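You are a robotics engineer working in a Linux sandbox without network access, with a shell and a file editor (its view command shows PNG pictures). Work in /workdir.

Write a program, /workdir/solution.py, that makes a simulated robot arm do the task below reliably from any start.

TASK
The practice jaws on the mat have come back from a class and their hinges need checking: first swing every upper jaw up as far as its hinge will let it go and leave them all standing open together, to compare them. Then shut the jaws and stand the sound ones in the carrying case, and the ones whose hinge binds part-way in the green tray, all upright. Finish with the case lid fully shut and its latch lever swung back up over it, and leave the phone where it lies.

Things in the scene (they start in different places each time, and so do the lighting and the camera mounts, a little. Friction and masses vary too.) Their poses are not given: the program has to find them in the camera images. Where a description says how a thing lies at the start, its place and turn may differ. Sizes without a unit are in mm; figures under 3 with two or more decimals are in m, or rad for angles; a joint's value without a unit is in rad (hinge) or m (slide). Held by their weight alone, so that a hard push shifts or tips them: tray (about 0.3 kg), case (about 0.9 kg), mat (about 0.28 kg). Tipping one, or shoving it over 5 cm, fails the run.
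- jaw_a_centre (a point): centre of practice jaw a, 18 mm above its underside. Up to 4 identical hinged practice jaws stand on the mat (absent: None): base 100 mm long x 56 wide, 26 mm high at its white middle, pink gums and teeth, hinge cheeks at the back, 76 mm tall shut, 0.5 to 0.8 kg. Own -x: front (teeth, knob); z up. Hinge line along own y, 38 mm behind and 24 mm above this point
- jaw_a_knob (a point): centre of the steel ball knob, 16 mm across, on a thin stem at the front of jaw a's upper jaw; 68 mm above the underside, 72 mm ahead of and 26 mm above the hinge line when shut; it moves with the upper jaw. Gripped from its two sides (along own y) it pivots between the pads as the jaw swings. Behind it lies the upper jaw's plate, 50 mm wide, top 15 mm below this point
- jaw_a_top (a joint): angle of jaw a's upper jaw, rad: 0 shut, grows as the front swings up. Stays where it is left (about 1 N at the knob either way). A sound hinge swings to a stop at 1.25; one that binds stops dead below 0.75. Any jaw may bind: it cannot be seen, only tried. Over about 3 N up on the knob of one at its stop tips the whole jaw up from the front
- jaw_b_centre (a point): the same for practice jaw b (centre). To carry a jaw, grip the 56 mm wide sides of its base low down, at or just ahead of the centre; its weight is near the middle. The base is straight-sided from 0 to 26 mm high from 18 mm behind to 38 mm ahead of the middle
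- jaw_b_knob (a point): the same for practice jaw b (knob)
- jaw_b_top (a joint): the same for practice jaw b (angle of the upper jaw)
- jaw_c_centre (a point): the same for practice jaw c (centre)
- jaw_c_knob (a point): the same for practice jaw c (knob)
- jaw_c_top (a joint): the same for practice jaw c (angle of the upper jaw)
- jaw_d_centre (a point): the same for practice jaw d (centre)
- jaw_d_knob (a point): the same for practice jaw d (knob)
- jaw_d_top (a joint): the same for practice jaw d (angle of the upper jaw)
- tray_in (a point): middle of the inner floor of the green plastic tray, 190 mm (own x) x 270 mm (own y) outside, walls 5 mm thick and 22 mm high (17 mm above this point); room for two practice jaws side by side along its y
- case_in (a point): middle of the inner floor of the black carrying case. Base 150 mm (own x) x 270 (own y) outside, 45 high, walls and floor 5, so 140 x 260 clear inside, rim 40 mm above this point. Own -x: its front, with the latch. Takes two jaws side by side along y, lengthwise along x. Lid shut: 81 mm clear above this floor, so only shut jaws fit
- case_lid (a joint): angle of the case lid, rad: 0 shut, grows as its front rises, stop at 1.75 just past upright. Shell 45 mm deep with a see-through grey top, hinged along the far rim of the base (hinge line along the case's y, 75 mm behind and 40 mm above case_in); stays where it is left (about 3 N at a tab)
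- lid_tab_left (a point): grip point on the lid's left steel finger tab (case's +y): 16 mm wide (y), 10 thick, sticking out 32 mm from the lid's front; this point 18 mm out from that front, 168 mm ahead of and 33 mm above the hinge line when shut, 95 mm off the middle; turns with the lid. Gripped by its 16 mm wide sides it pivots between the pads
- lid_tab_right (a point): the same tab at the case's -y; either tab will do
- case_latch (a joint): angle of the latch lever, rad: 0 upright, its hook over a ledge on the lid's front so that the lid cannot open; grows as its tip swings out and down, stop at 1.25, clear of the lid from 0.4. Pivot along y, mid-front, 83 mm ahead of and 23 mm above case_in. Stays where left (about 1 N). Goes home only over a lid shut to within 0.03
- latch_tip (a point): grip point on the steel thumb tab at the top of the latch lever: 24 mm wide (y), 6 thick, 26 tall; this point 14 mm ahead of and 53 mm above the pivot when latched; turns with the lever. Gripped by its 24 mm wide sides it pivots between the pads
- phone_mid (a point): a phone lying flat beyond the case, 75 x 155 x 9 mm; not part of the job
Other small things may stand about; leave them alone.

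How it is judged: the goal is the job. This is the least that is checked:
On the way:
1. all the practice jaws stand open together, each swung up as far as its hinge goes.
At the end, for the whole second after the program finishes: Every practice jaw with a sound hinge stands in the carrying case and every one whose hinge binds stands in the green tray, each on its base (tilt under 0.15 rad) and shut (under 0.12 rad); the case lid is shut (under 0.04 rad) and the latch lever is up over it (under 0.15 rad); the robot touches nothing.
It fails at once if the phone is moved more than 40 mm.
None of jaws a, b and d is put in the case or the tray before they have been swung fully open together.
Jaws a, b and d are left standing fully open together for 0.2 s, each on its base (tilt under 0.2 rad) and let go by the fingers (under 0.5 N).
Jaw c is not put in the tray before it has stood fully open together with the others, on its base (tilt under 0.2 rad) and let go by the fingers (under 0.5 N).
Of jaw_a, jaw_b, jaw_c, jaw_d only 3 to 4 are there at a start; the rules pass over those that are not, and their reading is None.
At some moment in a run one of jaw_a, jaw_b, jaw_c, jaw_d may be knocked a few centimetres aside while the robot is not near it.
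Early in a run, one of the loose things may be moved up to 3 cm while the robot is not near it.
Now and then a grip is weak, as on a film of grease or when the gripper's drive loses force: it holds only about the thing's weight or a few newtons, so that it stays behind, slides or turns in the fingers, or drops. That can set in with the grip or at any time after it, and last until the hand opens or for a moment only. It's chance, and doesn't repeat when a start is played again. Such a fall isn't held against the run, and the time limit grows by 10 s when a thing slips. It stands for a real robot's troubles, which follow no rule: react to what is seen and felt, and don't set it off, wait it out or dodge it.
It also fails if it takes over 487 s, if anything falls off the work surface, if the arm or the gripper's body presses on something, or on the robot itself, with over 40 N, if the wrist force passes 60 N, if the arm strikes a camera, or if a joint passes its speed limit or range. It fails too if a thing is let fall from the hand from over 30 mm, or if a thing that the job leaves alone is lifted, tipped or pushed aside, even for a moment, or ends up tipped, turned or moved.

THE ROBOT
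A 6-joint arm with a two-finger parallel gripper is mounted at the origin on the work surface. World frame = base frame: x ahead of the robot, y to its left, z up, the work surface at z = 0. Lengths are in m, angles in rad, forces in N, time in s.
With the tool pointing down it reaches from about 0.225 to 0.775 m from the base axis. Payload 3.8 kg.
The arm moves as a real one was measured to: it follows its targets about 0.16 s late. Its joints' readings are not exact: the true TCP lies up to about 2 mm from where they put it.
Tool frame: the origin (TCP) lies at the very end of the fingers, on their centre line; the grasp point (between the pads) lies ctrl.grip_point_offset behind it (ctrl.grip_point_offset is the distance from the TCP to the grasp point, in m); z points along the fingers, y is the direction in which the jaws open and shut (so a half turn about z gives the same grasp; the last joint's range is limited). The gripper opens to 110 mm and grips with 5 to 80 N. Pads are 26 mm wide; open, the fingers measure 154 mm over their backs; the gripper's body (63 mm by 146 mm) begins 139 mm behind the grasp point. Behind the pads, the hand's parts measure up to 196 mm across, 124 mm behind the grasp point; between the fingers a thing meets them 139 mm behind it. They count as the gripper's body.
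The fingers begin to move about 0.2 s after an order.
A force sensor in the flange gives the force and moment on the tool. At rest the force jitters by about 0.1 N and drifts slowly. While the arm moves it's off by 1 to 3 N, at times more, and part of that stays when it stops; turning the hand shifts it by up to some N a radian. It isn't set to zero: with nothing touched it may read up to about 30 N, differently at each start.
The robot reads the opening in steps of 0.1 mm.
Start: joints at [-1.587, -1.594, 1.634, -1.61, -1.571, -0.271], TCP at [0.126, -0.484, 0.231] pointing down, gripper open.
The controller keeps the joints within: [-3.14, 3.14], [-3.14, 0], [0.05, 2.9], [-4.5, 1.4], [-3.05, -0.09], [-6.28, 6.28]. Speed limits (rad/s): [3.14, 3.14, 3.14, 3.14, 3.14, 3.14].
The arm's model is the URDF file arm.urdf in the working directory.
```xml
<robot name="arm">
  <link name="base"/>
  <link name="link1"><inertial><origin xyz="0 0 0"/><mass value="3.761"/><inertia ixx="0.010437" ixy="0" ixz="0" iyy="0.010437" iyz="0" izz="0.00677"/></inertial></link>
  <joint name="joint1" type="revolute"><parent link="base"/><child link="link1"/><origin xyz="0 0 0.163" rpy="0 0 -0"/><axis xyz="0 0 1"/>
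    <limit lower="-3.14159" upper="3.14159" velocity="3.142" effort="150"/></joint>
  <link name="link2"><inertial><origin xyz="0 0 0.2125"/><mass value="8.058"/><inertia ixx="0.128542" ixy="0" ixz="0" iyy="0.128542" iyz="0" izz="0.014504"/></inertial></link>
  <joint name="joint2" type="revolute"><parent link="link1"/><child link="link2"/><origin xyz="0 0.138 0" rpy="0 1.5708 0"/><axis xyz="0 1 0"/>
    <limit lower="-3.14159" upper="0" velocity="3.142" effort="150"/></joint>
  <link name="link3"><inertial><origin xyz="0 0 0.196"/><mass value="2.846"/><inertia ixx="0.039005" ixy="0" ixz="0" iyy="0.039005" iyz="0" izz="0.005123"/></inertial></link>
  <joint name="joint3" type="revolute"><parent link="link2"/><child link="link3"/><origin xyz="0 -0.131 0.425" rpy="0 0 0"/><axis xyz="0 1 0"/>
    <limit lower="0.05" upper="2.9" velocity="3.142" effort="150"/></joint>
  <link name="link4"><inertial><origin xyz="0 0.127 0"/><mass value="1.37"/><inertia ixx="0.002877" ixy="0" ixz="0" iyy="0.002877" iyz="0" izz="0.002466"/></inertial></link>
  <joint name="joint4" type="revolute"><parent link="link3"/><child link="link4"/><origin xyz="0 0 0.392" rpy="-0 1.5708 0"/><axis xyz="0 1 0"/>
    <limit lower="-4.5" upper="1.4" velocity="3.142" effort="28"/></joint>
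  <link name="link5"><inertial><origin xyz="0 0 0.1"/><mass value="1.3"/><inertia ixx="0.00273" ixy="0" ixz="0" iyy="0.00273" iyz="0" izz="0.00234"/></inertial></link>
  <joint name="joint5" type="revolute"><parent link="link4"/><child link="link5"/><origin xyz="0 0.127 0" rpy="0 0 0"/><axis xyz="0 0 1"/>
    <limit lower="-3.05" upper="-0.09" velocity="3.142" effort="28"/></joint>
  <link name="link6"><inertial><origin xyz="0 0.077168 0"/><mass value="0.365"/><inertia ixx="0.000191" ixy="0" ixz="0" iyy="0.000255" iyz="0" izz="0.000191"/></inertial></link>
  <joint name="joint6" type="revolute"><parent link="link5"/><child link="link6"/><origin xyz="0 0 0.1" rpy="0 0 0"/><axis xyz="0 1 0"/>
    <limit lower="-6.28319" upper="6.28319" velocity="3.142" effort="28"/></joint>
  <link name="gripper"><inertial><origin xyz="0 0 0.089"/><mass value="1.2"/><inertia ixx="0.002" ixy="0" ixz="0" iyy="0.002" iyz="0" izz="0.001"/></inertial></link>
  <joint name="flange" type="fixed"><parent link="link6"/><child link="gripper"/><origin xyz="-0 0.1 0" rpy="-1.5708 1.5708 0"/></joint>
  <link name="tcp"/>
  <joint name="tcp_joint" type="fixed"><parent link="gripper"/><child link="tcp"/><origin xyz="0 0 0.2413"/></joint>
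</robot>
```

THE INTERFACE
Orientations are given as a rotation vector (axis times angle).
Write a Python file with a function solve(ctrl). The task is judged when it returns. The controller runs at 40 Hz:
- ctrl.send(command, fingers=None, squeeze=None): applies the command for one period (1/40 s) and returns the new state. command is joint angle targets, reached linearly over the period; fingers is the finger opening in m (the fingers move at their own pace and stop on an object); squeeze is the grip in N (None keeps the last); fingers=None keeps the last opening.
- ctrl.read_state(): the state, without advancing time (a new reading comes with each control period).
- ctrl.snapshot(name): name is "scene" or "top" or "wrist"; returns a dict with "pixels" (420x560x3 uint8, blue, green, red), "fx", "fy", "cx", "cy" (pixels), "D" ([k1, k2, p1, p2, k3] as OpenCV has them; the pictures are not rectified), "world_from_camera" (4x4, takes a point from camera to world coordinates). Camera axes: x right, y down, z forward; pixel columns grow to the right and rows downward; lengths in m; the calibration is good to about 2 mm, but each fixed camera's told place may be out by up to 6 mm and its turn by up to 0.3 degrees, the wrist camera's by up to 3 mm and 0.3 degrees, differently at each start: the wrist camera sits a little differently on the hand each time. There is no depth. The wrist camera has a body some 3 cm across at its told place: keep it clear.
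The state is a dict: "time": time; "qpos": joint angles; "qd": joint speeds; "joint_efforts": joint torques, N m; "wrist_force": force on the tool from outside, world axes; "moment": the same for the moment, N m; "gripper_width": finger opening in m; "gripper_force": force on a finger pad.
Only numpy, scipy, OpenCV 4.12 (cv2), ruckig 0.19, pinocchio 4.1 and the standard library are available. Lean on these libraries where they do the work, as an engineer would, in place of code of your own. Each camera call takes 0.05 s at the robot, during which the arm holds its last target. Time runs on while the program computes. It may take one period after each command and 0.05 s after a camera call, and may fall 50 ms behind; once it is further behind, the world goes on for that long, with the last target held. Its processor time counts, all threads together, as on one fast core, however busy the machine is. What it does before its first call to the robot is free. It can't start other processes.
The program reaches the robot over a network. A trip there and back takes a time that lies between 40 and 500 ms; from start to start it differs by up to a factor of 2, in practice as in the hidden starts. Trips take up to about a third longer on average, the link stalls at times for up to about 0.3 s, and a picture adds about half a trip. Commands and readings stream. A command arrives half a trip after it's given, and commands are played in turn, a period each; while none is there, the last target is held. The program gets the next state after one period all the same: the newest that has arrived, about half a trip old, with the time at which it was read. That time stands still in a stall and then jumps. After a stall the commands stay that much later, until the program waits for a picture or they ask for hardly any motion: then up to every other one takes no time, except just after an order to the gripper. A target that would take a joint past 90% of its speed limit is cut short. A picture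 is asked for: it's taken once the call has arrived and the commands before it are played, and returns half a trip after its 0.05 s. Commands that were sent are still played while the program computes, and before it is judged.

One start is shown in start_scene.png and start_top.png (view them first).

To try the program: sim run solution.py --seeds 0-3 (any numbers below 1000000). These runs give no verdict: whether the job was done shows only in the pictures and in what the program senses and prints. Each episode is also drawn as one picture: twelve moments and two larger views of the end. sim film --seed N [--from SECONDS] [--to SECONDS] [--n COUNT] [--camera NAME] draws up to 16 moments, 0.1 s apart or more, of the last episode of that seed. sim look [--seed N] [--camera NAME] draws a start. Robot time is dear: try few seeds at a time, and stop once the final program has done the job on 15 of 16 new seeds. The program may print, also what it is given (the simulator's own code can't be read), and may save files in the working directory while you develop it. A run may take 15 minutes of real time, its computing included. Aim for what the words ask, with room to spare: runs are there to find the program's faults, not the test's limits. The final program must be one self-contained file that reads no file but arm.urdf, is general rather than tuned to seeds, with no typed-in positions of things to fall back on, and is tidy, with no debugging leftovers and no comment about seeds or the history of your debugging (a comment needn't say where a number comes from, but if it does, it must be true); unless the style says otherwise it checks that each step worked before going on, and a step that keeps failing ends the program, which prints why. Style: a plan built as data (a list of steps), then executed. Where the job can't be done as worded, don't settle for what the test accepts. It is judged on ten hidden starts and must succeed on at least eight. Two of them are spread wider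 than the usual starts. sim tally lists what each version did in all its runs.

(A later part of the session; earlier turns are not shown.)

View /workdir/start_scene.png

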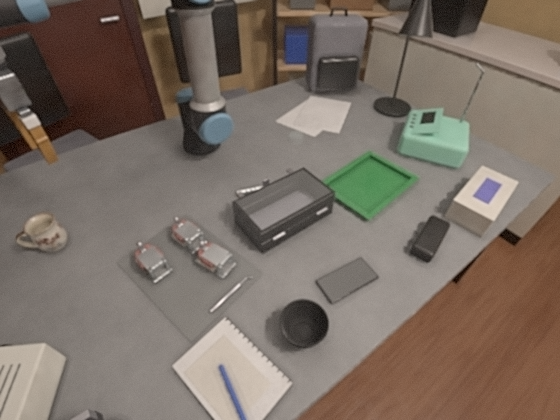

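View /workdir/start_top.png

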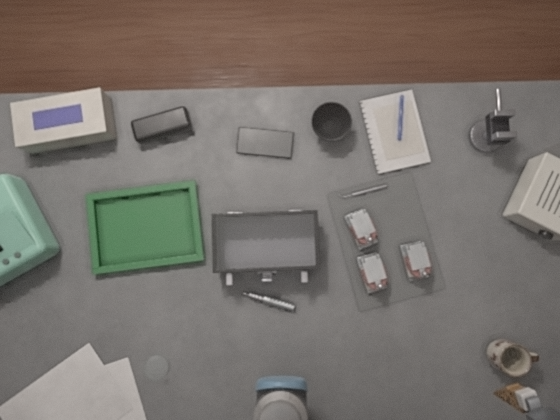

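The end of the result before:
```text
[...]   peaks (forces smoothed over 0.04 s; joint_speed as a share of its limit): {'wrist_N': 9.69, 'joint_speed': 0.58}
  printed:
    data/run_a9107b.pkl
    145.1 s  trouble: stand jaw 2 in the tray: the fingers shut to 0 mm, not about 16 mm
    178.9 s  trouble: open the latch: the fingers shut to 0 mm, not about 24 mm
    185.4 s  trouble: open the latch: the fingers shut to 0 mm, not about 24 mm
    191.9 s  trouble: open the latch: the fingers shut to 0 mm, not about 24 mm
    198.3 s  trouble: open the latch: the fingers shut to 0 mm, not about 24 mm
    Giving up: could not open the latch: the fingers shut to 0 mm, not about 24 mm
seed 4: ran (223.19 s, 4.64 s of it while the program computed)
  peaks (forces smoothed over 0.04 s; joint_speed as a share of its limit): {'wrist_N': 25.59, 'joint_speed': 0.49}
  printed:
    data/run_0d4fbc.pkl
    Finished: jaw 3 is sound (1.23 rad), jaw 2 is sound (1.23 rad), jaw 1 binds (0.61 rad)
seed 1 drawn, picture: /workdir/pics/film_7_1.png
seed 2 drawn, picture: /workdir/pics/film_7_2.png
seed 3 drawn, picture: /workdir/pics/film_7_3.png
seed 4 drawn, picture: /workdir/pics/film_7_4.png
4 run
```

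```bash
cd /workdir; python3 dev/show.py c7d465 10 125; cp m.png a.png; cp m2.png a2.png; echo; python3 dev/show.py a9107b 95 186; cp m.png b.png; cp m2.png b2.png
```

View /workdir/a2.png

View /workdir/b.png

```text
10.2 0.41 0.92 0.94 0.94  fit #5 JAW 0.52 [ 0.5373  0.4313  0.002  -0.0288  0.      0.      0.0506  0.    ]
10.2  survey shift [[-0.4207 -2.0969  0.1183]
 [-0.4155 -2.0579 -0.1697]
 [-0.1437 -1.9432 -0.0329]
 [-0.3313 -2.2211 -0.2436]
 [-0.1756 -1.9473 -0.3163]] tray [ 0.4403 -0.3451  0.     -0.0237]
10.2  ##  10.7 s  done: find the case, the tray and the jaws
11.5 0.45 0.95 0.94 0.94  fit #6 JAW 0.52 [ 0.5375  0.4313  0.002  -0.0297  0.      0.      0.061   0.    ]
15.1  grip 0.0129 6.0
19.4  turn (1.19, 0.16) -> True cmd 0.722 meas 0.643
20.1  turn (np.float64(0.6556297364529742), 0.2) -> False cmd 0.656 meas 0.696
20.6  steady_resistance 2.77
20.6  steady_resistance 2.77
21.4  let_go 2.76 at 0.656
23.3 0.45 0.93 0.94 0.94  fit #7 JAW 0.45 [ 0.5335  0.4314  0.002  -0.0258  0.      0.      0.6827  0.    ]
23.3  ##  23.8 s  done: swing jaw 4 up to its stop
25.0 0.95 0.94 0.94  fit #8 JAW 0.53 [ 0.5204  0.3059  0.002  -0.2047  0.      0.     -0.0075  0.    ]
28.6  grip 0.0129 6.0
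36.3  turn (1.19, 0.16) -> False cmd 1.190 meas 1.138
38.1  turn (1.45, 0.06) -> True cmd 1.291 meas 1.261
38.7  steady_resistance 2.88
39.5  let_go 2.96 at 1.291
41.4 0.87 0.88 0.88  fit #9 JAW 0.42 [ 0.5069  0.3081  0.002  -0.3048  0.      0.      1.4067  0.    ]
44.8  grip 0.0130 6.0
45.8  turn (np.float64(1.2066899813375738), 0.5) -> False cmd 1.207 meas 1.274
50.6  turn (1.45, 0.06) -> False cmd 1.450 meas 1.427
51.2  steady_resistance 3.61
51.9  let_go 3.34 at 1.450
53.8 0.84 0.86 0.86  fit #10 JAW 0.46 [ 0.5212  0.3028  0.002  -0.2933  0.      0.      1.24    0.    ]
53.8  ##  54.3 s  done: swing jaw 3 up to its stop
55.6 0.89 0.94 0.93  fit #11 JAW 0.55 [ 0.384   0.4733  0.002  -0.0137  0.      0.     -0.016   0.    ]
57.0 0.94 0.94 0.94  fit #12 JAW 0.55 [ 0.3835  0.4732  0.002  -0.0124  0.      0.      0.0087  0.    ]
60.5  grip 0.0129 6.0
64.1  turn (1.19, 0.16) -> True cmd 0.550 meas 0.459
64.8  turn (np.float64(0.4745440839312612), 0.2) -> False cmd 0.475 meas 0.517
65.4  steady_resistance 2.84
65.4  steady_resistance 2.84
66.3  let_go 2.76 at 0.475
68.2 0.94 0.94 0.94  fit #13 JAW 0.45 [ 0.3833  0.4729  0.002  -0.0038  0.      0.      0.4502  0.    ]
68.2  ##  68.7 s  done: swing jaw 2 up to its stop
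70.0 0.95 0.94 0.94  fit #14 JAW 0.53 [ 0.3964  0.3158  0.002  -0.2124  0.      0.      0.0028  0.    ]
73.5  grip 0.0129 6.0
81.3  turn (1.19, 0.16) -> False cmd 1.190 meas 1.134
83.1  turn (1.45, 0.06) -> True cmd 1.293 meas 1.258
83.8  steady_resistance 2.77
84.6  let_go 3.29 at 1.293
86.4 0.86 0.87 0.87  fit #15 JAW 0.42 [ 0.3863  0.3181  0.002  -0.212   0.      0.      1.3699  0.    ]
89.9  grip 0.0129 6.0
90.9  turn (np.float64(1.1698596879696852), 0.5) -> False cmd 1.170 meas 1.238
91.8  turn (1.19, 0.16) -> False cmd 1.190 meas 1.170
95.6  turn (1.45, 0.06) -> True cmd 1.417 meas 1.386
96.3  steady_resistance 3.71
97.1  let_go 4.15 at 1.417
99.0 0.86 0.86 0.86  fit #16 JAW 0.46 [ 0.397   0.3153  0.002  -0.22    0.      0.      1.2326  0.    ]
99.0  ##  99.4 s  done: swing jaw 1 up to its stop
100.2 0.86 0.87 0.87  fit #17 JAW 0.45 [ 0.3971  0.3155  0.002  -0.2187  0.      0.      1.232   0.    ]
101.9 0.93 0.93 0.93  fit #18 JAW 0.46 [ 0.3834  0.473   0.002  -0.0056  0.      0.      0.4443  0.    ]
103.7 0.87 0.88 0.88  fit #19 JAW 0.45 [ 0.5212  0.3027  0.002  -0.2926  0.      0.      1.2393  0.    ]
105.4 0.93 0.93 0.93  fit #20 JAW 0.48 [ 0.5372  0.4314  0.002  -0.0294  0.      0.      0.6115  0.    ]
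106.5 0.93 0.94 0.94  fit #21 JAW 0.45 [ 0.5337  0.4314  0.002  -0.0291  0.      0.      0.675   0.    ]
108.1 0.87 0.88 0.88  fit #22 JAW 0.45 [ 0.5211  0.3027  0.002  -0.2937  0.      0.      1.2396  0.    ]
110.0 0.93 0.93 0.93  fit #23 JAW 0.46 [ 0.3834  0.473   0.002  -0.0046  0.      0.      0.4453  0.    ]
111.7 0.86 0.87 0.87  fit #24 JAW 0.45 [ 0.3972  0.3154  0.002  -0.2206  0.      0.      1.2312  0.    ]
112.8 0.86 0.87 0.87  fit #25 JAW 0.45 [ 0.3971  0.3155  0.002  -0.2198  0.      0.      1.2322  0.    ]
114.5 0.93 0.93 0.93  fit #26 JAW 0.46 [ 0.3835  0.473   0.002  -0.0039  0.      0.      0.4413  0.    ]
116.3 0.87 0.88 0.88  fit #27 JAW 0.46 [ 0.5211  0.3027  0.002  -0.2948  0.      0.      1.24    0.    ]
117.9 0.93 0.93 0.93  fit #28 JAW 0.47 [ 0.5374  0.4314  0.002  -0.026   0.      0.      0.6039  0.    ]
119.1 0.93 0.93 0.93  fit #29 JAW 0.45 [ 0.5339  0.4314  0.002  -0.0307  0.      0.      0.6734  0.    ]
120.9 0.87 0.88 0.88  fit #30 JAW 0.46 [ 0.5211  0.3027  0.002  -0.2914  0.      0.      1.2402  0.    ]
122.7 0.93 0.93 0.93  fit #31 JAW 0.46 [ 0.3834  0.473   0.002  -0.0048  0.      0.      0.4435  0.    ]
124.5 0.86 0.87 0.87  fit #32 JAW 0.45 [ 0.3972  0.3155  0.002  -0.2211  0.      0.      1.2333  0.    ]

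95.3 0.92 0.92 0.92  fit #20 JAW 0.58 [ 0.3428  0.3827  0.002   0.1126  0.      0.     -0.0434  0.    ]
95.3  ##  95.7 s  done: shut jaw 1
97.1 0.94 0.94 0.94  fit #21 JAW 0.62 [0.4038 0.2274 0.002  0.4637 0.     0.     0.4165 0.    ]
100.5  grip 0.0129 6.0
101.7  turn (-0.045, 0.7) -> False cmd -0.045 meas 0.091
102.4  steady_resistance -7.34
103.2  let_go -8.00 at -0.045
105.0 0.94 0.94 0.94  fit #22 JAW 0.58 [ 0.4039  0.2275  0.002   0.4571  0.      0.     -0.0262  0.    ]
105.0  ## 105.5 s  done: shut jaw 2
106.9 0.92 0.93 0.93  fit #23 JAW 0.50 [0.4852 0.3876 0.002  0.1906 0.     0.     0.608  0.    ]
110.2  grip 0.0129 6.0
111.7  turn (-0.045, 0.7) -> False cmd -0.045 meas 0.097
112.5  steady_resistance -8.24
113.3  let_go -8.15 at -0.045
115.1 0.94 0.94 0.94  fit #24 JAW 0.59 [0.4846 0.3875 0.002  0.1953 0.     0.     0.0204 0.    ]
115.1  ## 115.6 s  done: shut jaw 3
116.9 0.84 0.84 0.84  fit #25 JAW 0.51 [0.5325 0.2687 0.002  0.2761 0.     0.     1.2442 0.    ]
120.3  grip 0.0129 6.0
122.8  turn (-0.045, 0.7) -> False cmd -0.045 meas 0.089
123.5  steady_resistance -9.10
124.2  let_go -9.49 at -0.045
126.1 0.94 0.94 0.94  fit #26 JAW 0.60 [0.532  0.2686 0.002  0.2763 0.     0.     0.0174 0.    ]
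126.1  ## 126.6 s  done: shut jaw 4
127.9 0.94 0.94 0.94  fit #27 JAW 0.58 [ 0.4037  0.2274  0.002   0.4603  0.      0.     -0.0144  0.    ]
132.1  grip 0.0544 20.0
132.9 0.27  fit #29 JAW 0.56 [0.4019 0.2269 0.0083 0.4563 0.0245 0.     0.     0.    ]
132.9  look_in_hand [-0.0019 -0.0005 -0.0057 -0.0041  0.0245  0.      0.      0.    ] w 0.0541 f 20.0
136.5 0.26  fit #30 JAW 0.56 [ 0.5145 -0.3344  0.104  -0.1023  0.016   0.      0.      0.    ]
136.5  look_in_hand [-0.002   0.0008 -0.006   0.0011  0.016   0.      0.      0.    ] w 0.0541 f 20.0
141.7 0.81 0.81 0.81  fit #31 JAW 0.55 [ 0.5128 -0.3346  0.005  -0.1006  0.      0.      0.2471  0.    ]
145.1  ## 145.1 s  trouble: stand jaw 2 in the tray: the fingers shut to 0 mm, not about 16 mm
147.7 0.81 0.81 0.81  fit #32 JAW 0.61 [ 0.5161 -0.3349  0.005  -0.0969  0.      0.     -0.0178  0.    ]
147.7  ## 148.3 s  done: stand jaw 2 in the tray
150.7 0.94 0.94 0.94  fit #33 JAW 0.60 [ 0.4849  0.3875  0.002   0.196   0.      0.     -0.0037  0.    ]
154.8  grip 0.0544 20.0
155.7 0.28  fit #35 JAW 0.55 [0.483  0.387  0.0115 0.1952 0.022  0.     0.     0.    ]
155.7  look_in_hand [-0.0019 -0.0006 -0.0025 -0.0008  0.022   0.      0.      0.    ] w 0.0544 f 20.0
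159.3 0.30  fit #36 JAW 0.55 [ 0.5264 -0.2192  0.107  -0.1     0.0118  0.      0.      0.    ]
159.3  look_in_hand [-0.0022  0.0005 -0.003   0.0013  0.0118  0.      0.      0.    ] w 0.0544 f 20.0
164.7 0.80 0.80 0.80 0.79  fit #37 JAW 0.60 [ 0.5278 -0.2196  0.005  -0.0956  0.      0.     -0.0149  0.    ]
164.7  ## 165.2 s  done: stand jaw 3 in the tray
167.2 0.40 0.40  fit #38 CASE 0.54 [ 0.6022  0.0353 -0.0008 -0.0236  0.      0.      0.0177  0.    ]
167.2  fit #38 CASE 0.54 [ 0.6031  0.0353  0.0005 -0.0239  0.      0.      0.      0.    ]
167.2  match_edges 0.45#38 LEVER 0.45 [ 0.6031  0.0353  0.0005 -0.0239  0.      0.      0.      0.    ]
170.7  grip 0.0218 6.0
172.3  turn (0.75, 0.8) -> False cmd 0.750 meas 0.613
173.1  let_go 2.17 at 0.750
175.2 0.41 0.41  fit #39 CASE 0.54 [ 0.6022  0.0354  0.0005 -0.0263  0.      0.      0.0135  0.    ]
175.2  fit #39 CASE 0.53 [ 0.6032  0.0354  0.0002 -0.0238  0.      0.      0.      0.    ]
175.2  match_edges 0.40#39 LEVER 0.40 [ 0.6032  0.0354  0.0002 -0.0238  0.      0.      0.      0.025 ]
178.9  ## 178.9 s  trouble: open the latch: the fingers shut to 0 mm, not about 24 mm
181.7 0.40 0.40  fit #40 CASE 0.54 [ 0.6022  0.0355  0.0002 -0.025   0.      0.      0.0128  0.025 ]
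181.7  fit #40 CASE 0.53 [ 0.6029  0.0354  0.0002 -0.0255  0.      0.      0.      0.025 ]
181.7  match_edges 0.44#40 LEVER 0.44 [ 0.6029  0.0354  0.0002 -0.0255  0.      0.      0.      0.    ]
185.4  ## 185.4 s  trouble: open the latch: the fingers shut to 0 mm, not about 24 mm
```

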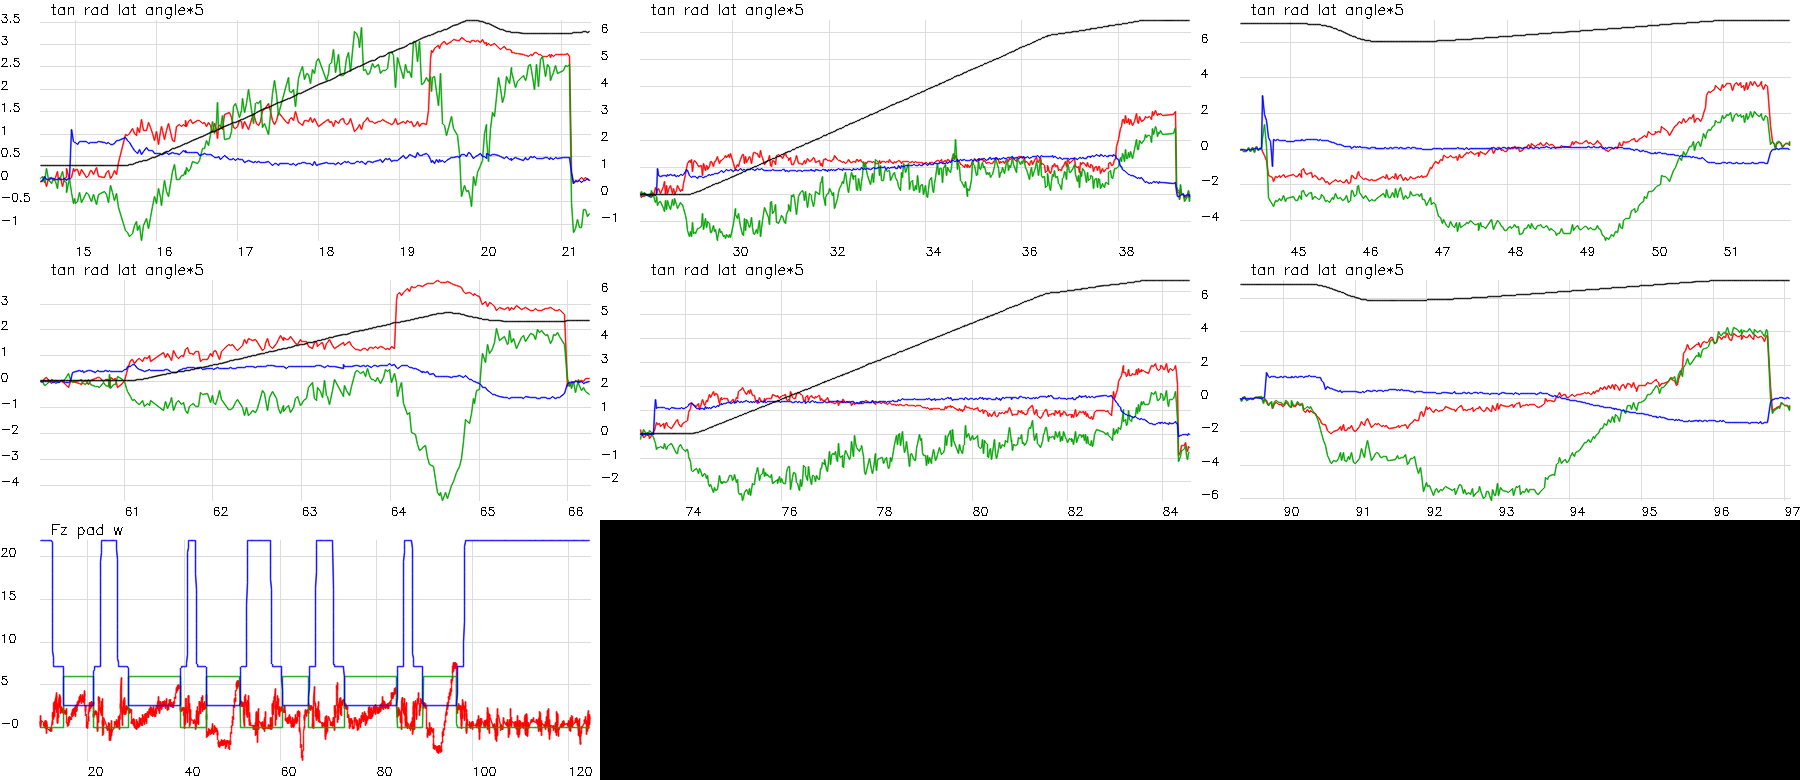

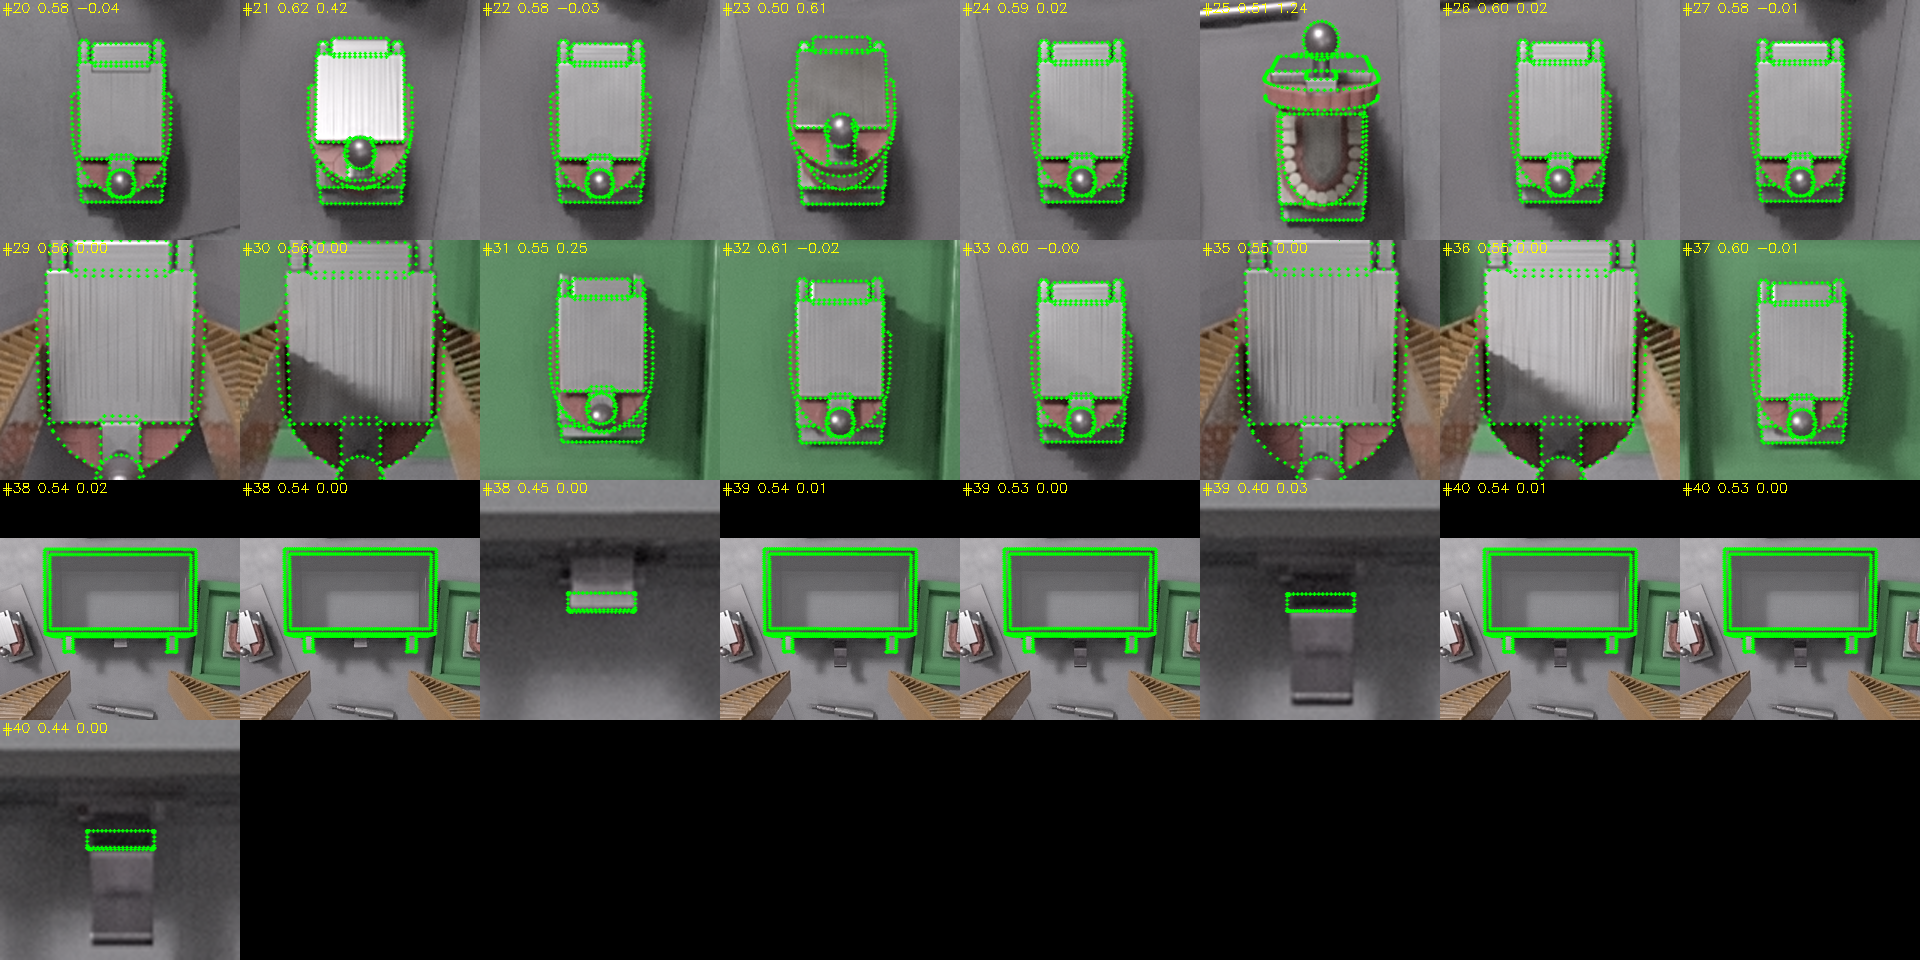

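```bash
cd /workdir; python3 dev/show.py 54f476 98 122; cp m2.png b2.png; python3 - <<'E'
import sys;sys.path.insert(0,'dev');sys.path.insert(0,'.')
from vt import *
from solution import *
L=pickle.load(open('data/run_c7d465.pkl','rb'));ims=[]
for i,n,sc,p,eye in L['fits']:
    if i in(7,9,10,15,16,20):
        v=View(L['shots'][i]);v.eye=eye;v.bgr=L['shots'][i]['pixels'];ims.append(overlay(v,JAW,p,80,3.8))
cv2.imwrite('m.png',sheet(ims,3))
ims=[]
for r,a,b in(('c7d465',38,42),('c7d465',83,87),('54f476',100,122),('0d4fbc',95,200)):
    L=pickle.load(open('data/run_%s.pkl'%r,'rb'))
    class C:
        def read_state(s):return L['states'][0]
    arm=Arm(C());arm.readings=deque()
    for s in L['states']:arm.record(s)
    R=[x for x in arm.readings if a<x.time<b];T=np.array([x.time for x in R]);F=np.array([x.force for x in R]);F-=F[-1]
    ims.append(plot([(T,F[:,0]),(T,F[:,1]),(T,F[:,2]),(T,np.array([x.hand[2] for x in R])*100),(T,np.array([x.width for x in R])*100),(T,np.array([x.pad_force for x in R]))],900,400))
cv2.imwrite('m2.png',sheet(ims,2))
E
```

View /workdir/m.png

View /workdir/m2.png

```text
98.3 0.96 0.96 0.96  fit #20 JAW 0.59 [ 0.577  -0.2368  0.002   0.0374  0.      0.     -0.0072  0.    ]
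98.3  ##  98.9 s  done: shut jaw 3
100.2 0.96 0.96 0.96  fit #21 JAW 0.58 [ 0.442  -0.2275  0.002  -0.1245  0.      0.     -0.0326  0.    ]
104.5  grip 0.0544 20.0
105.3 0.28  fit #23 JAW 0.50 [ 0.4394 -0.2266  0.0041 -0.1271  0.0371  0.      0.      0.    ]
105.3  look_in_hand [-0.0026  0.0008 -0.0099 -0.0027  0.0371  0.      0.      0.    ] w 0.0536 f 20.0
107.6  ## 107.6 s  trouble: stand jaw 1 in the tray: the grip on the jaw was weak
110.5 0.93 0.93 0.93  fit #24 JAW 0.58 [ 0.4415 -0.2283  0.002  -0.1228  0.      0.     -0.0384  0.    ]
114.8  grip 0.0544 20.0
115.6 0.27  fit #26 JAW 0.49 [ 0.4392 -0.2276  0.0122 -0.1239  0.0154  0.      0.      0.    ]
115.6  look_in_hand [-0.0022  0.0007 -0.0018 -0.0011  0.0154  0.      0.      0.    ] w 0.0544 f 20.0
119.7 0.33  fit #27 JAW 0.57 [ 0.4699  0.4242  0.1072 -0.1433  0.0091  0.      0.      0.    ]
119.7  look_in_hand [-0.0024  0.     -0.0028 -0.0068  0.0091  0.      0.      0.    ] w 0.0544 f 20.0
```

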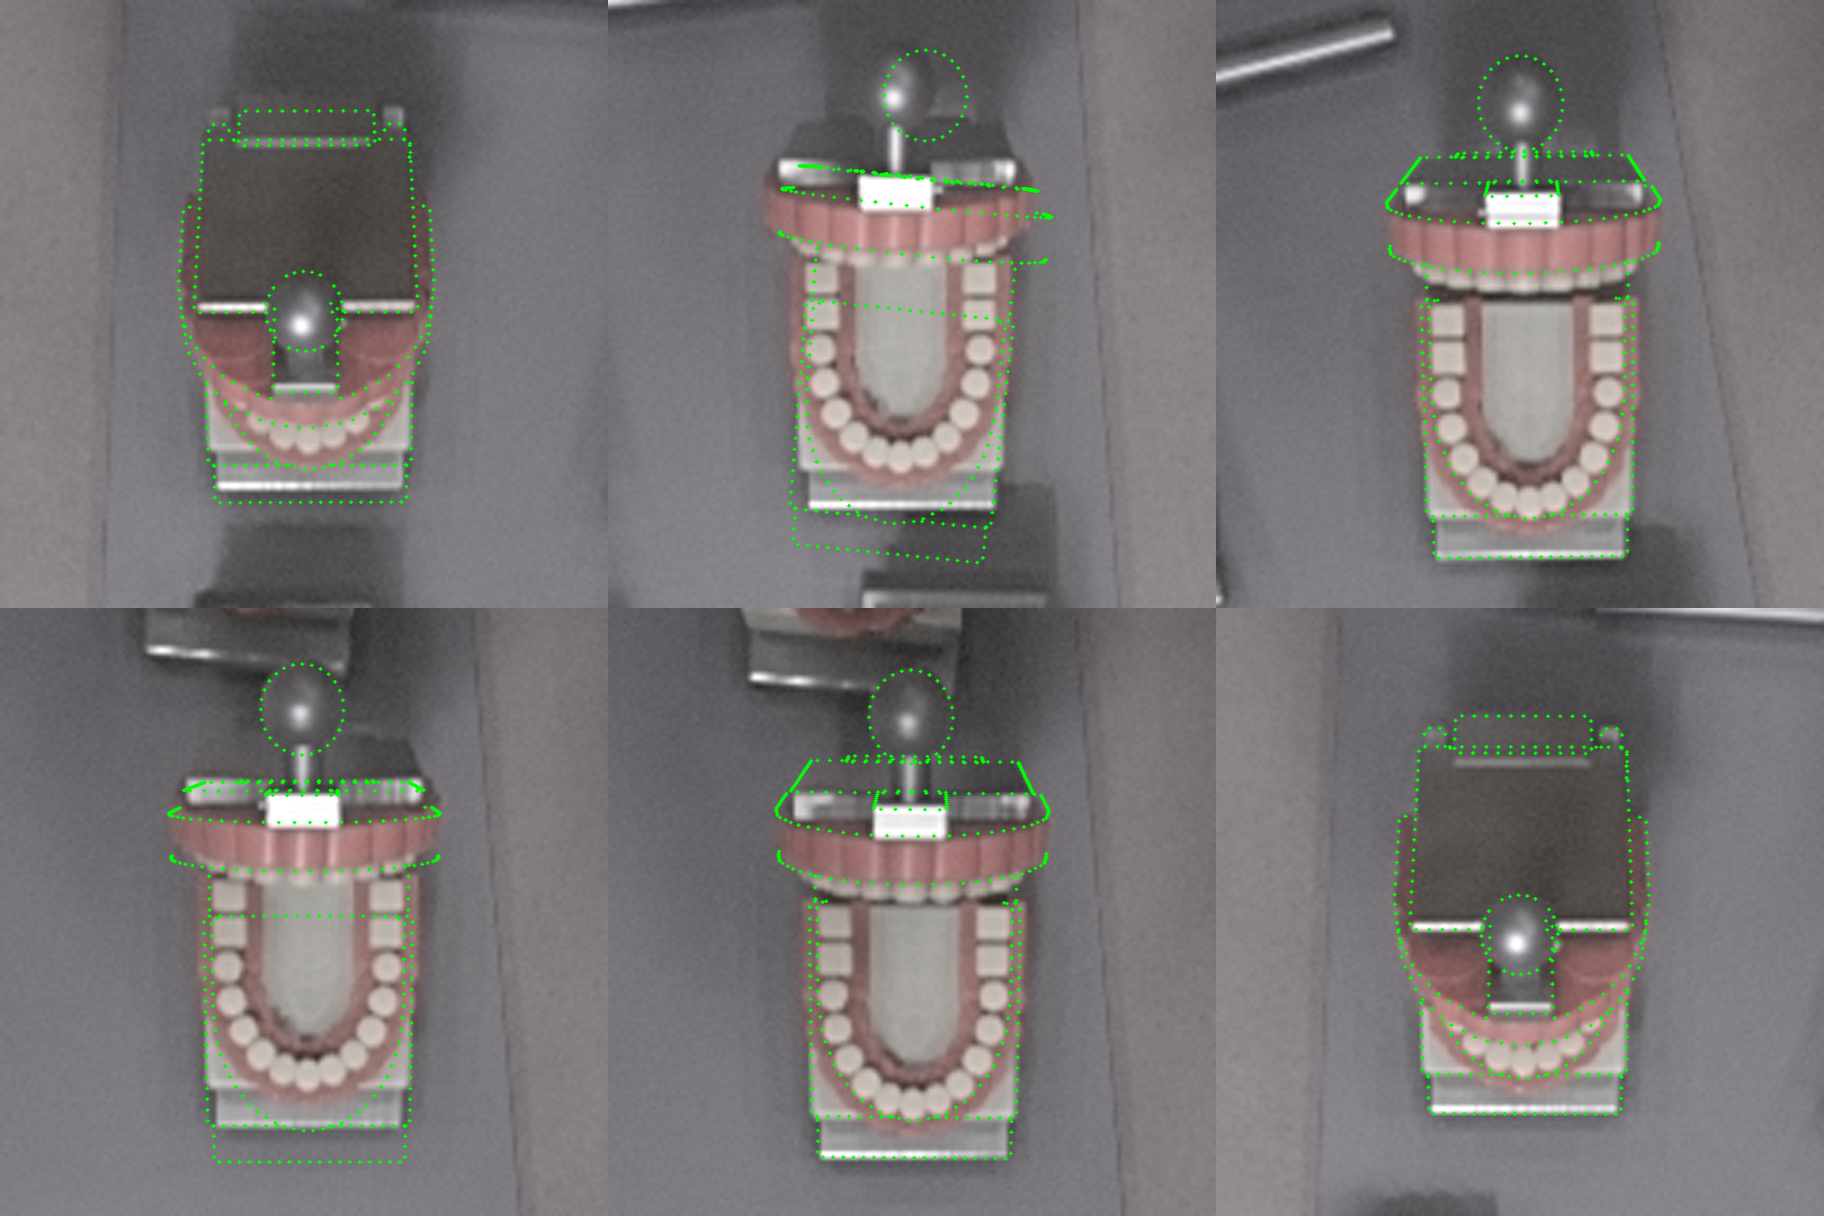

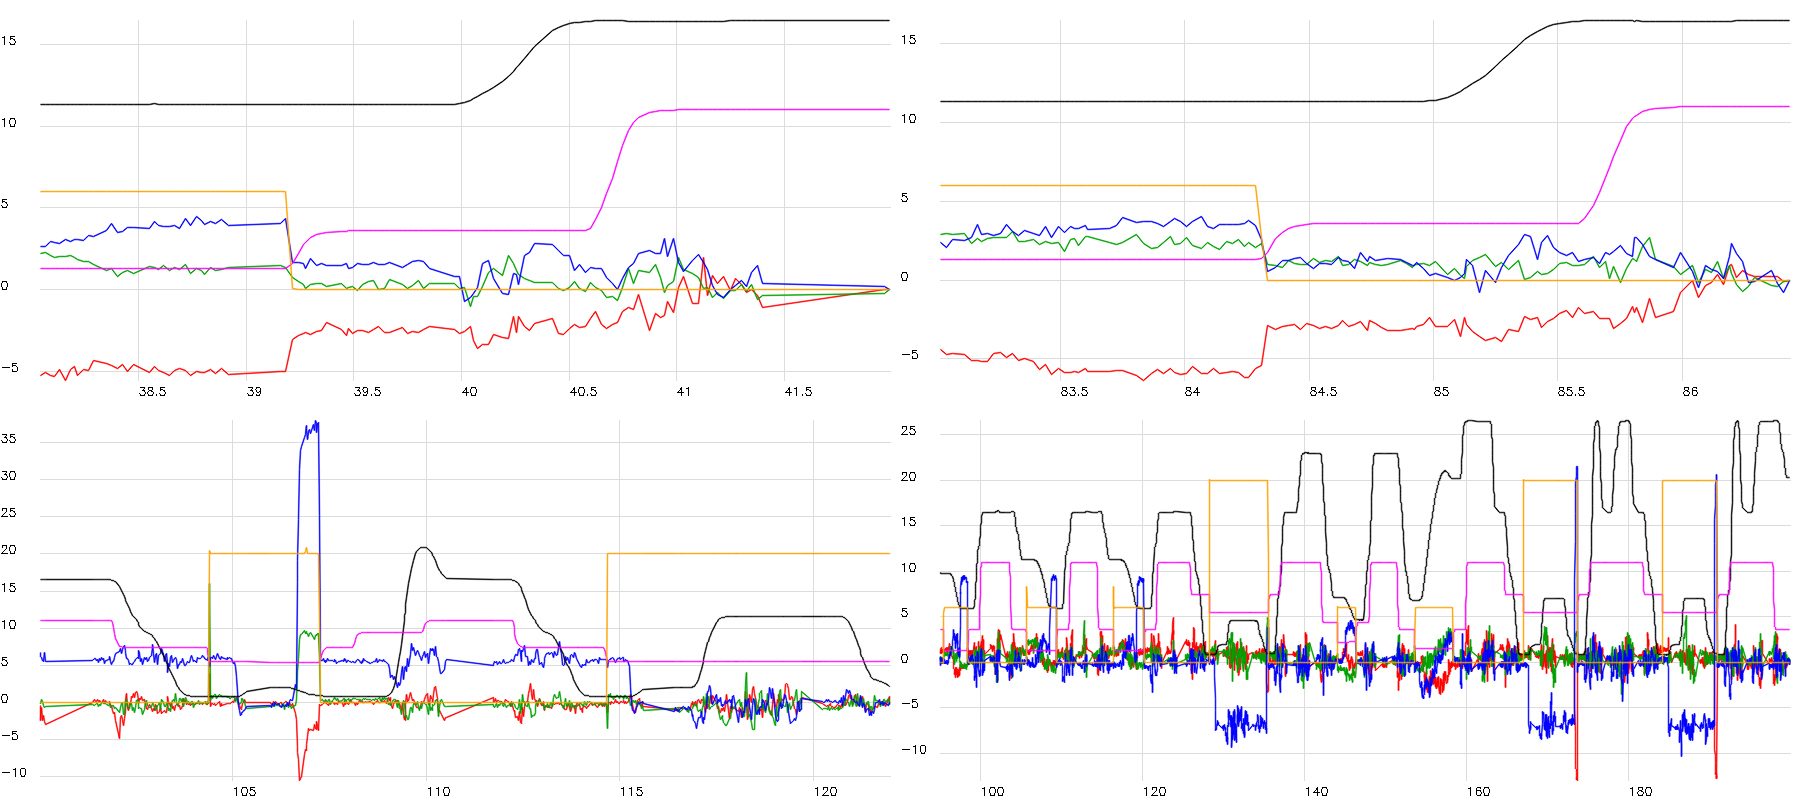

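```bash
cd /workdir; PYTHONPATH=dev python3 - <<'E'
from ed import *
span('JAW = Model([','CASE = Model([','''JAW = Model([
    Prism(rectangle(-50, 50, -28, 28), 0, 6),                                        # base plate
    Prism(rectangle(-38, 18, -28, 28), 6, 25),                                       # white middle
    Prism(arch(-41, -8, 17, 28), 25, 31, shade=1),                                   # lower gums
    Prism(arch(-37, -8, 17, 23.5), 31, 35, shade=0.2, solid=False),                  # lower teeth
    Prism(arch(-28, -8, 17, 15), 31, 32, shade=1, edges="", solid=False),            # gums inside them
    Prism(arch(-24, -8, 17, 11), 25, 31, solid=False),                               # floor of the mouth
    Prism(rectangle(32, 46, 19, 24), 6, 49.5),                                       # hinge cheeks
    Prism(rectangle(32, 46, -24, -19), 6, 49.5),
    Prism(arch(-38, -8, 17, 25), 35, 39, KNOB, edges=""),                            # upper teeth
    Prism(arch(-42, -8, 17, 29.5), 39, 48, KNOB, shade=1, edges="top bottom"),       # upper gums
    Prism(rectangle(32, 44, -16.5, 16.5), 48, 53, KNOB),                             # hinge leaf
    Prism(rectangle(-20.5, 34, -25, 25), 48, 53, KNOB, edges="top bottom", weight=1.5),    # plate
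    Prism(rectangle(-43, -18, -7, 7), 48, 53, KNOB, edges="top bottom"),             # tongue under the knob
    Prism(rectangle(-39.5, -28.5, -5.5, 5.5), 63, 73, KNOB, edges=""),               # core of the knob
], spacing=3, ball=(KNOB, KNOB.handle, 8))

''')
rep('''class Job:
''','''def jaw_in(view, guess, reach, others):
    """Find a jaw by its pink gums, then by its edges.  Returns (colour score, edge score, pose).

    From above, a wider angle looks much like a place further back, so the fit starts from several angles.
    """
    def by_colour(poses, reach=0.02):
        return view.match_colour(JAW, view.pink, poses, reach)

    angles = np.arange(0, 1.3, 0.125)
    _, pose = by_colour(variants(guess, TOP, angles), reach)
    score, pose = by_colour(variants(pose, YAW, pose[YAW] + np.arange(-5, 6) * 0.1))
    if score < 0.8:
        _, pose = by_colour([turned for top in {0.0, guess[TOP]}
                             for turned in variants(changed(guess, TOP, top), YAW, np.arange(-15, 16) * 0.2)], reach)
    score, pose = by_colour(variants(pose, TOP, angles))
    if score < 0.45:
        return score, 0.0, pose
    hiding = [(JAW, other) for other in others if 0.07 < np.linalg.norm(pose[:2] - other[:2]) < 0.13]
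    starts = [guess] if np.linalg.norm(guess[:2] - pose[:2]) < 0.015 else []
    for top in np.unique(np.clip(pose[TOP] + np.arange(-3, 4) * 0.06, 0, SOUND_STOP)):
        starts.append(by_colour(variants(changed(pose, TOP, top), YAW, pose[YAW] + np.array([-0.05, 0, 0.05])))[1])
    fits = [view.fit(JAW, start, {X: 3 * MM, Y: 3 * MM, YAW: 0.06, TOP: 0.05}, hiding) for start in starts]
    return score, *max(fits, key=lambda fit: fit[0])


class Job:
''')
span('        angles = np.arange(0, 1.31, 0.1)','            centred =','''        guess = jaw.pose
        for _ in range(3):
            view = self.look_from(guess, -0.025, 0.165)
            guess = changed(guess, Z, MAT_TOP if self.container_of(guess) is None else FLOOR_TOP)
            score, edges, pose = jaw_in(view, guess, reach, others)
            if score < 0.45 or any(np.linalg.norm(pose[:2] - other[:2]) < 0.04 for other in others):
                return False
''')
save()
E
cat > dev/ev1.py <<'E'
import sys,time;sys.path.insert(0,'dev');sys.path.insert(0,'.')
from vt import *
import solution
from solution import *
from multiprocessing import Pool
def items():
    out=[]
    for f in sorted(glob.glob('data/run_*.pkl')):
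        L=pickle.load(open(f,'rb'));seen={}
        for i,n,sc,p,eye in L['fits']:
            if n=='JAW' and L['shots'][i]['state']['gripper_width']>.1 and sc>seen.get(i,(0,))[0]:seen[i]=(sc,p,eye)
        out+=[(f[9:15],i,L['shots'][i],p,eye) for i,(sc,p,eye) in seen.items()]
    return out
def one(it):
    r,i,sh,p,eye=it;v=View(sh);v.eye=eye;g=p.copy();g[:2]+=[.012,-.012];g[YAW]+=.1;t=time.time()
    fits=[];f0=v.fit
    def f(*a):x=f0(*a);fits.append(x);return x
    v.fit=f
    s,e,q=jaw_in(v,g,.05,[]);alt=max([x[0] for x in fits if abs(x[1][TOP]-q[TOP])>.05]+[0]);n=sum(abs(x[1][TOP]-q[TOP])<.03 and abs(x[1][YAW]-q[YAW])<.02 for x in fits)
    return r,i,s,e,e-alt,n,q,p,time.time()-t
if __name__=='__main__':
    I=items();R=Pool(4).map(one,I);pickle.dump(R,open('data/ev1.pkl','wb'))
    for r,i,s,e,m,n,q,p,t in R:
        if abs(q[TOP]-p[TOP])>.04 or abs(q[YAW]-p[YAW])>.02 or m<.025 or n<2:print(r,i,'%.2f %.2f margin %.3f n %d'%(s,e,m,n),q[[0,1,3,6]],p[[0,1,3,6]])
    T=np.array([x[6][TOP] for x in R]);print(len(R),'shut',T[T<.15].mean(),T[T<.15].std(),T[T<.15].max(),'open',np.sort(T[T>1]),'pink',min(x[2] for x in R),'edge',min(x[3] for x in R),np.mean([x[-1] for x in R]))
E
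python3 dev/ev1.py
```

```text
0d4fbc 5 0.93 0.55 margin 0.003 n 4 [0.4824 0.3626 0.1197 0.0427] [0.4821 0.3626 0.1188 0.0501]
0d4fbc 6 0.93 0.47 margin 0.089 n 3 [0.4822 0.3627 0.1228 1.252 ] [0.4697 0.3616 0.2059 1.4038]
0d4fbc 7 0.92 0.46 margin 0.103 n 2 [0.4832 0.3647 0.1873 1.2529] [0.4751 0.364  0.2128 1.3517]
0d4fbc 16 0.87 0.51 margin 0.055 n 5 [0.3529 0.3594 0.2072 0.6588] [0.3535 0.3594 0.2089 0.5953]
0d4fbc 19 0.93 0.56 margin 0.006 n 1 [0.474  0.4922 0.1813 0.0142] [ 0.4736  0.4922  0.1788 -0.0022]
54f476 11 0.95 0.52 margin 0.062 n 4 [ 0.4411 -0.2273 -0.1352  0.4344] [ 0.4373 -0.2268 -0.1343  0.4883]
54f476 33 0.95 0.58 margin 0.020 n 2 [ 0.5772 -0.2368  0.0366 -0.0285] [ 0.5772 -0.2368  0.0359 -0.0283]
54f476 40 0.95 0.58 margin 0.016 n 2 [ 0.613  -0.0594 -0.0188 -0.0351] [ 0.6128 -0.0594 -0.019  -0.0213]
602c0c 7 0.94 0.51 margin 0.000 n 2 [ 0.5374  0.4315 -0.026   0.2639] [ 0.5372  0.4315 -0.026   0.2643]
602c0c 11 0.95 0.47 margin 0.051 n 6 [0.3828 0.4731 0.0022 0.51  ] [0.3832 0.473  0.0015 0.4453]
602c0c 12 0.95 0.49 margin 0.486 n 7 [ 0.3827  0.4729 -0.0102  0.5135] [ 0.383   0.4731 -0.0078  0.452 ]
602c0c 17 0.95 0.47 margin 0.050 n 6 [ 0.3826  0.473  -0.0101  0.5098] [ 0.3831  0.4729 -0.0059  0.4415]
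602c0c 19 0.93 0.49 margin 0.000 n 2 [ 0.5372  0.4313 -0.0233  0.2732] [ 0.537   0.4314 -0.0235  0.273 ]
602c0c 22 0.95 0.48 margin 0.477 n 7 [ 0.3824  0.4729 -0.0105  0.5156] [ 0.3829  0.473  -0.0109  0.449 ]
602c0c 26 0.94 0.50 margin 0.000 n 3 [ 0.5377  0.4316 -0.023   0.088 ] [ 0.5372  0.4315 -0.0241  0.2592]
a9107b 15 0.94 0.52 margin 0.112 n 2 [0.3512 0.3841 0.1165 1.2557] [0.3415 0.3833 0.1142 1.3794]
a9107b 19 0.95 0.51 margin 0.095 n 2 [0.3514 0.3841 0.1192 1.2504] [0.3424 0.3832 0.1135 1.3733]
a9107b 31 0.79 0.62 margin 0.360 n 3 [ 0.5163 -0.335  -0.0997 -0.0388] [ 0.5128 -0.3346 -0.1006  0.2471]
c7d465 7 0.94 0.48 margin 0.013 n 5 [ 0.5369  0.4314 -0.0251  0.6191] [ 0.5335  0.4314 -0.0258  0.6827]
c7d465 9 0.93 0.48 margin 0.094 n 2 [ 0.5194  0.3061 -0.2053  1.2478] [ 0.5069  0.3081 -0.3048  1.4067]
c7d465 13 0.95 0.47 margin 0.006 n 6 [ 0.383   0.4728 -0.0019  0.5119] [ 0.3833  0.4729 -0.0038  0.4502]
c7d465 15 0.92 0.48 margin 0.086 n 3 [ 0.3958  0.316  -0.2145  1.2472] [ 0.3863  0.3181 -0.212   1.3699]
c7d465 18 0.95 0.48 margin 0.008 n 6 [ 0.383   0.4728 -0.0021  0.5071] [ 0.3834  0.473  -0.0056  0.4443]
c7d465 20 0.93 0.48 margin 0.015 n 3 [ 0.537   0.4315 -0.0299  0.6164] [ 0.5372  0.4314 -0.0294  0.6115]
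c7d465 21 0.93 0.47 margin 0.046 n 4 [ 0.537   0.4314 -0.0303  0.6161] [ 0.5337  0.4314 -0.0291  0.675 ]
c7d465 23 0.95 0.47 margin 0.004 n 6 [0.383  0.4727 0.0028 0.5139] [ 0.3834  0.473  -0.0046  0.4453]
c7d465 26 0.95 0.47 margin 0.050 n 6 [0.3831 0.4727 0.0025 0.5082] [ 0.3835  0.473  -0.0039  0.4413]
c7d465 29 0.93 0.48 margin 0.022 n 5 [ 0.5367  0.4313 -0.0316  0.6236] [ 0.5339  0.4314 -0.0307  0.6734]
c7d465 31 0.95 0.48 margin 0.028 n 6 [ 0.3831  0.4727 -0.0062  0.5061] [ 0.3834  0.473  -0.0048  0.4435]
c7d465 34 0.95 0.47 margin 0.026 n 6 [ 0.383   0.4728 -0.0062  0.5089] [ 0.3835  0.473  -0.0028  0.4408]
c7d465 37 0.93 0.47 margin 0.079 n 6 [ 0.5368  0.4314 -0.0265  0.6214] [ 0.5338  0.4314 -0.029   0.6757]
c7d465 39 0.95 0.48 margin 0.023 n 6 [ 0.3831  0.4729 -0.0022  0.5077] [ 0.3835  0.4731 -0.0017  0.4406]
c7d465 42 0.95 0.47 margin 0.026 n 6 [0.3831 0.4728 0.0003 0.5062] [ 0.3835  0.4731 -0.002   0.4431]
c7d465 45 0.93 0.47 margin 0.021 n 4 [ 0.5367  0.4314 -0.03    0.6232] [ 0.5339  0.4315 -0.0279  0.6758]
c7d465 47 0.95 0.48 margin 0.010 n 6 [ 0.3829  0.4728 -0.0033  0.5089] [ 0.3835  0.4731 -0.0035  0.4413]
c7d465 50 0.95 0.48 margin 0.478 n 7 [0.3832 0.4728 0.002  0.5061] [ 0.3835  0.4729 -0.0035  0.4434]
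c7d465 53 0.93 0.47 margin 0.019 n 4 [ 0.5367  0.4314 -0.0315  0.621 ] [ 0.5337  0.4314 -0.0317  0.6782]
c7d465 55 0.95 0.47 margin 0.023 n 6 [ 0.383   0.4729 -0.0029  0.5152] [ 0.3834  0.473  -0.0022  0.4463]
c7d465 58 0.95 0.47 margin 0.032 n 6 [ 0.3833  0.4728 -0.0083  0.4996] [ 0.3835  0.4731 -0.0026  0.4413]
175 shut 0.00039130152656812156 0.02535569616251508 0.0880347100196742 open [1.1611 1.2348 1.2401 1.2419 1.2429 1.2436 1.2442 1.2443 1.2447 1.2452 1.2453 1.2464 1.2467 1.2468 1.2472 1.2472 1.2473 1.2473 1.2476 1.2478 1.2478
 1.248  1.248  1.2481 1.2484 1.2485 1.2486 1.2492 1.2494 1.2498 1.2501 1.2502 1.2503 1.2504 1.2505 1.251  1.2514 1.2519 1.252  1.2523 1.2524 1.2528
 1.2529 1.2532 1.2533 1.2537 1.2537 1.254  1.2542 1.2554 1.2554 1.2557 1.2561 1.2565] pink 0.6555282473564148 edge 0.4575409932780849 1.9327107742854528
```

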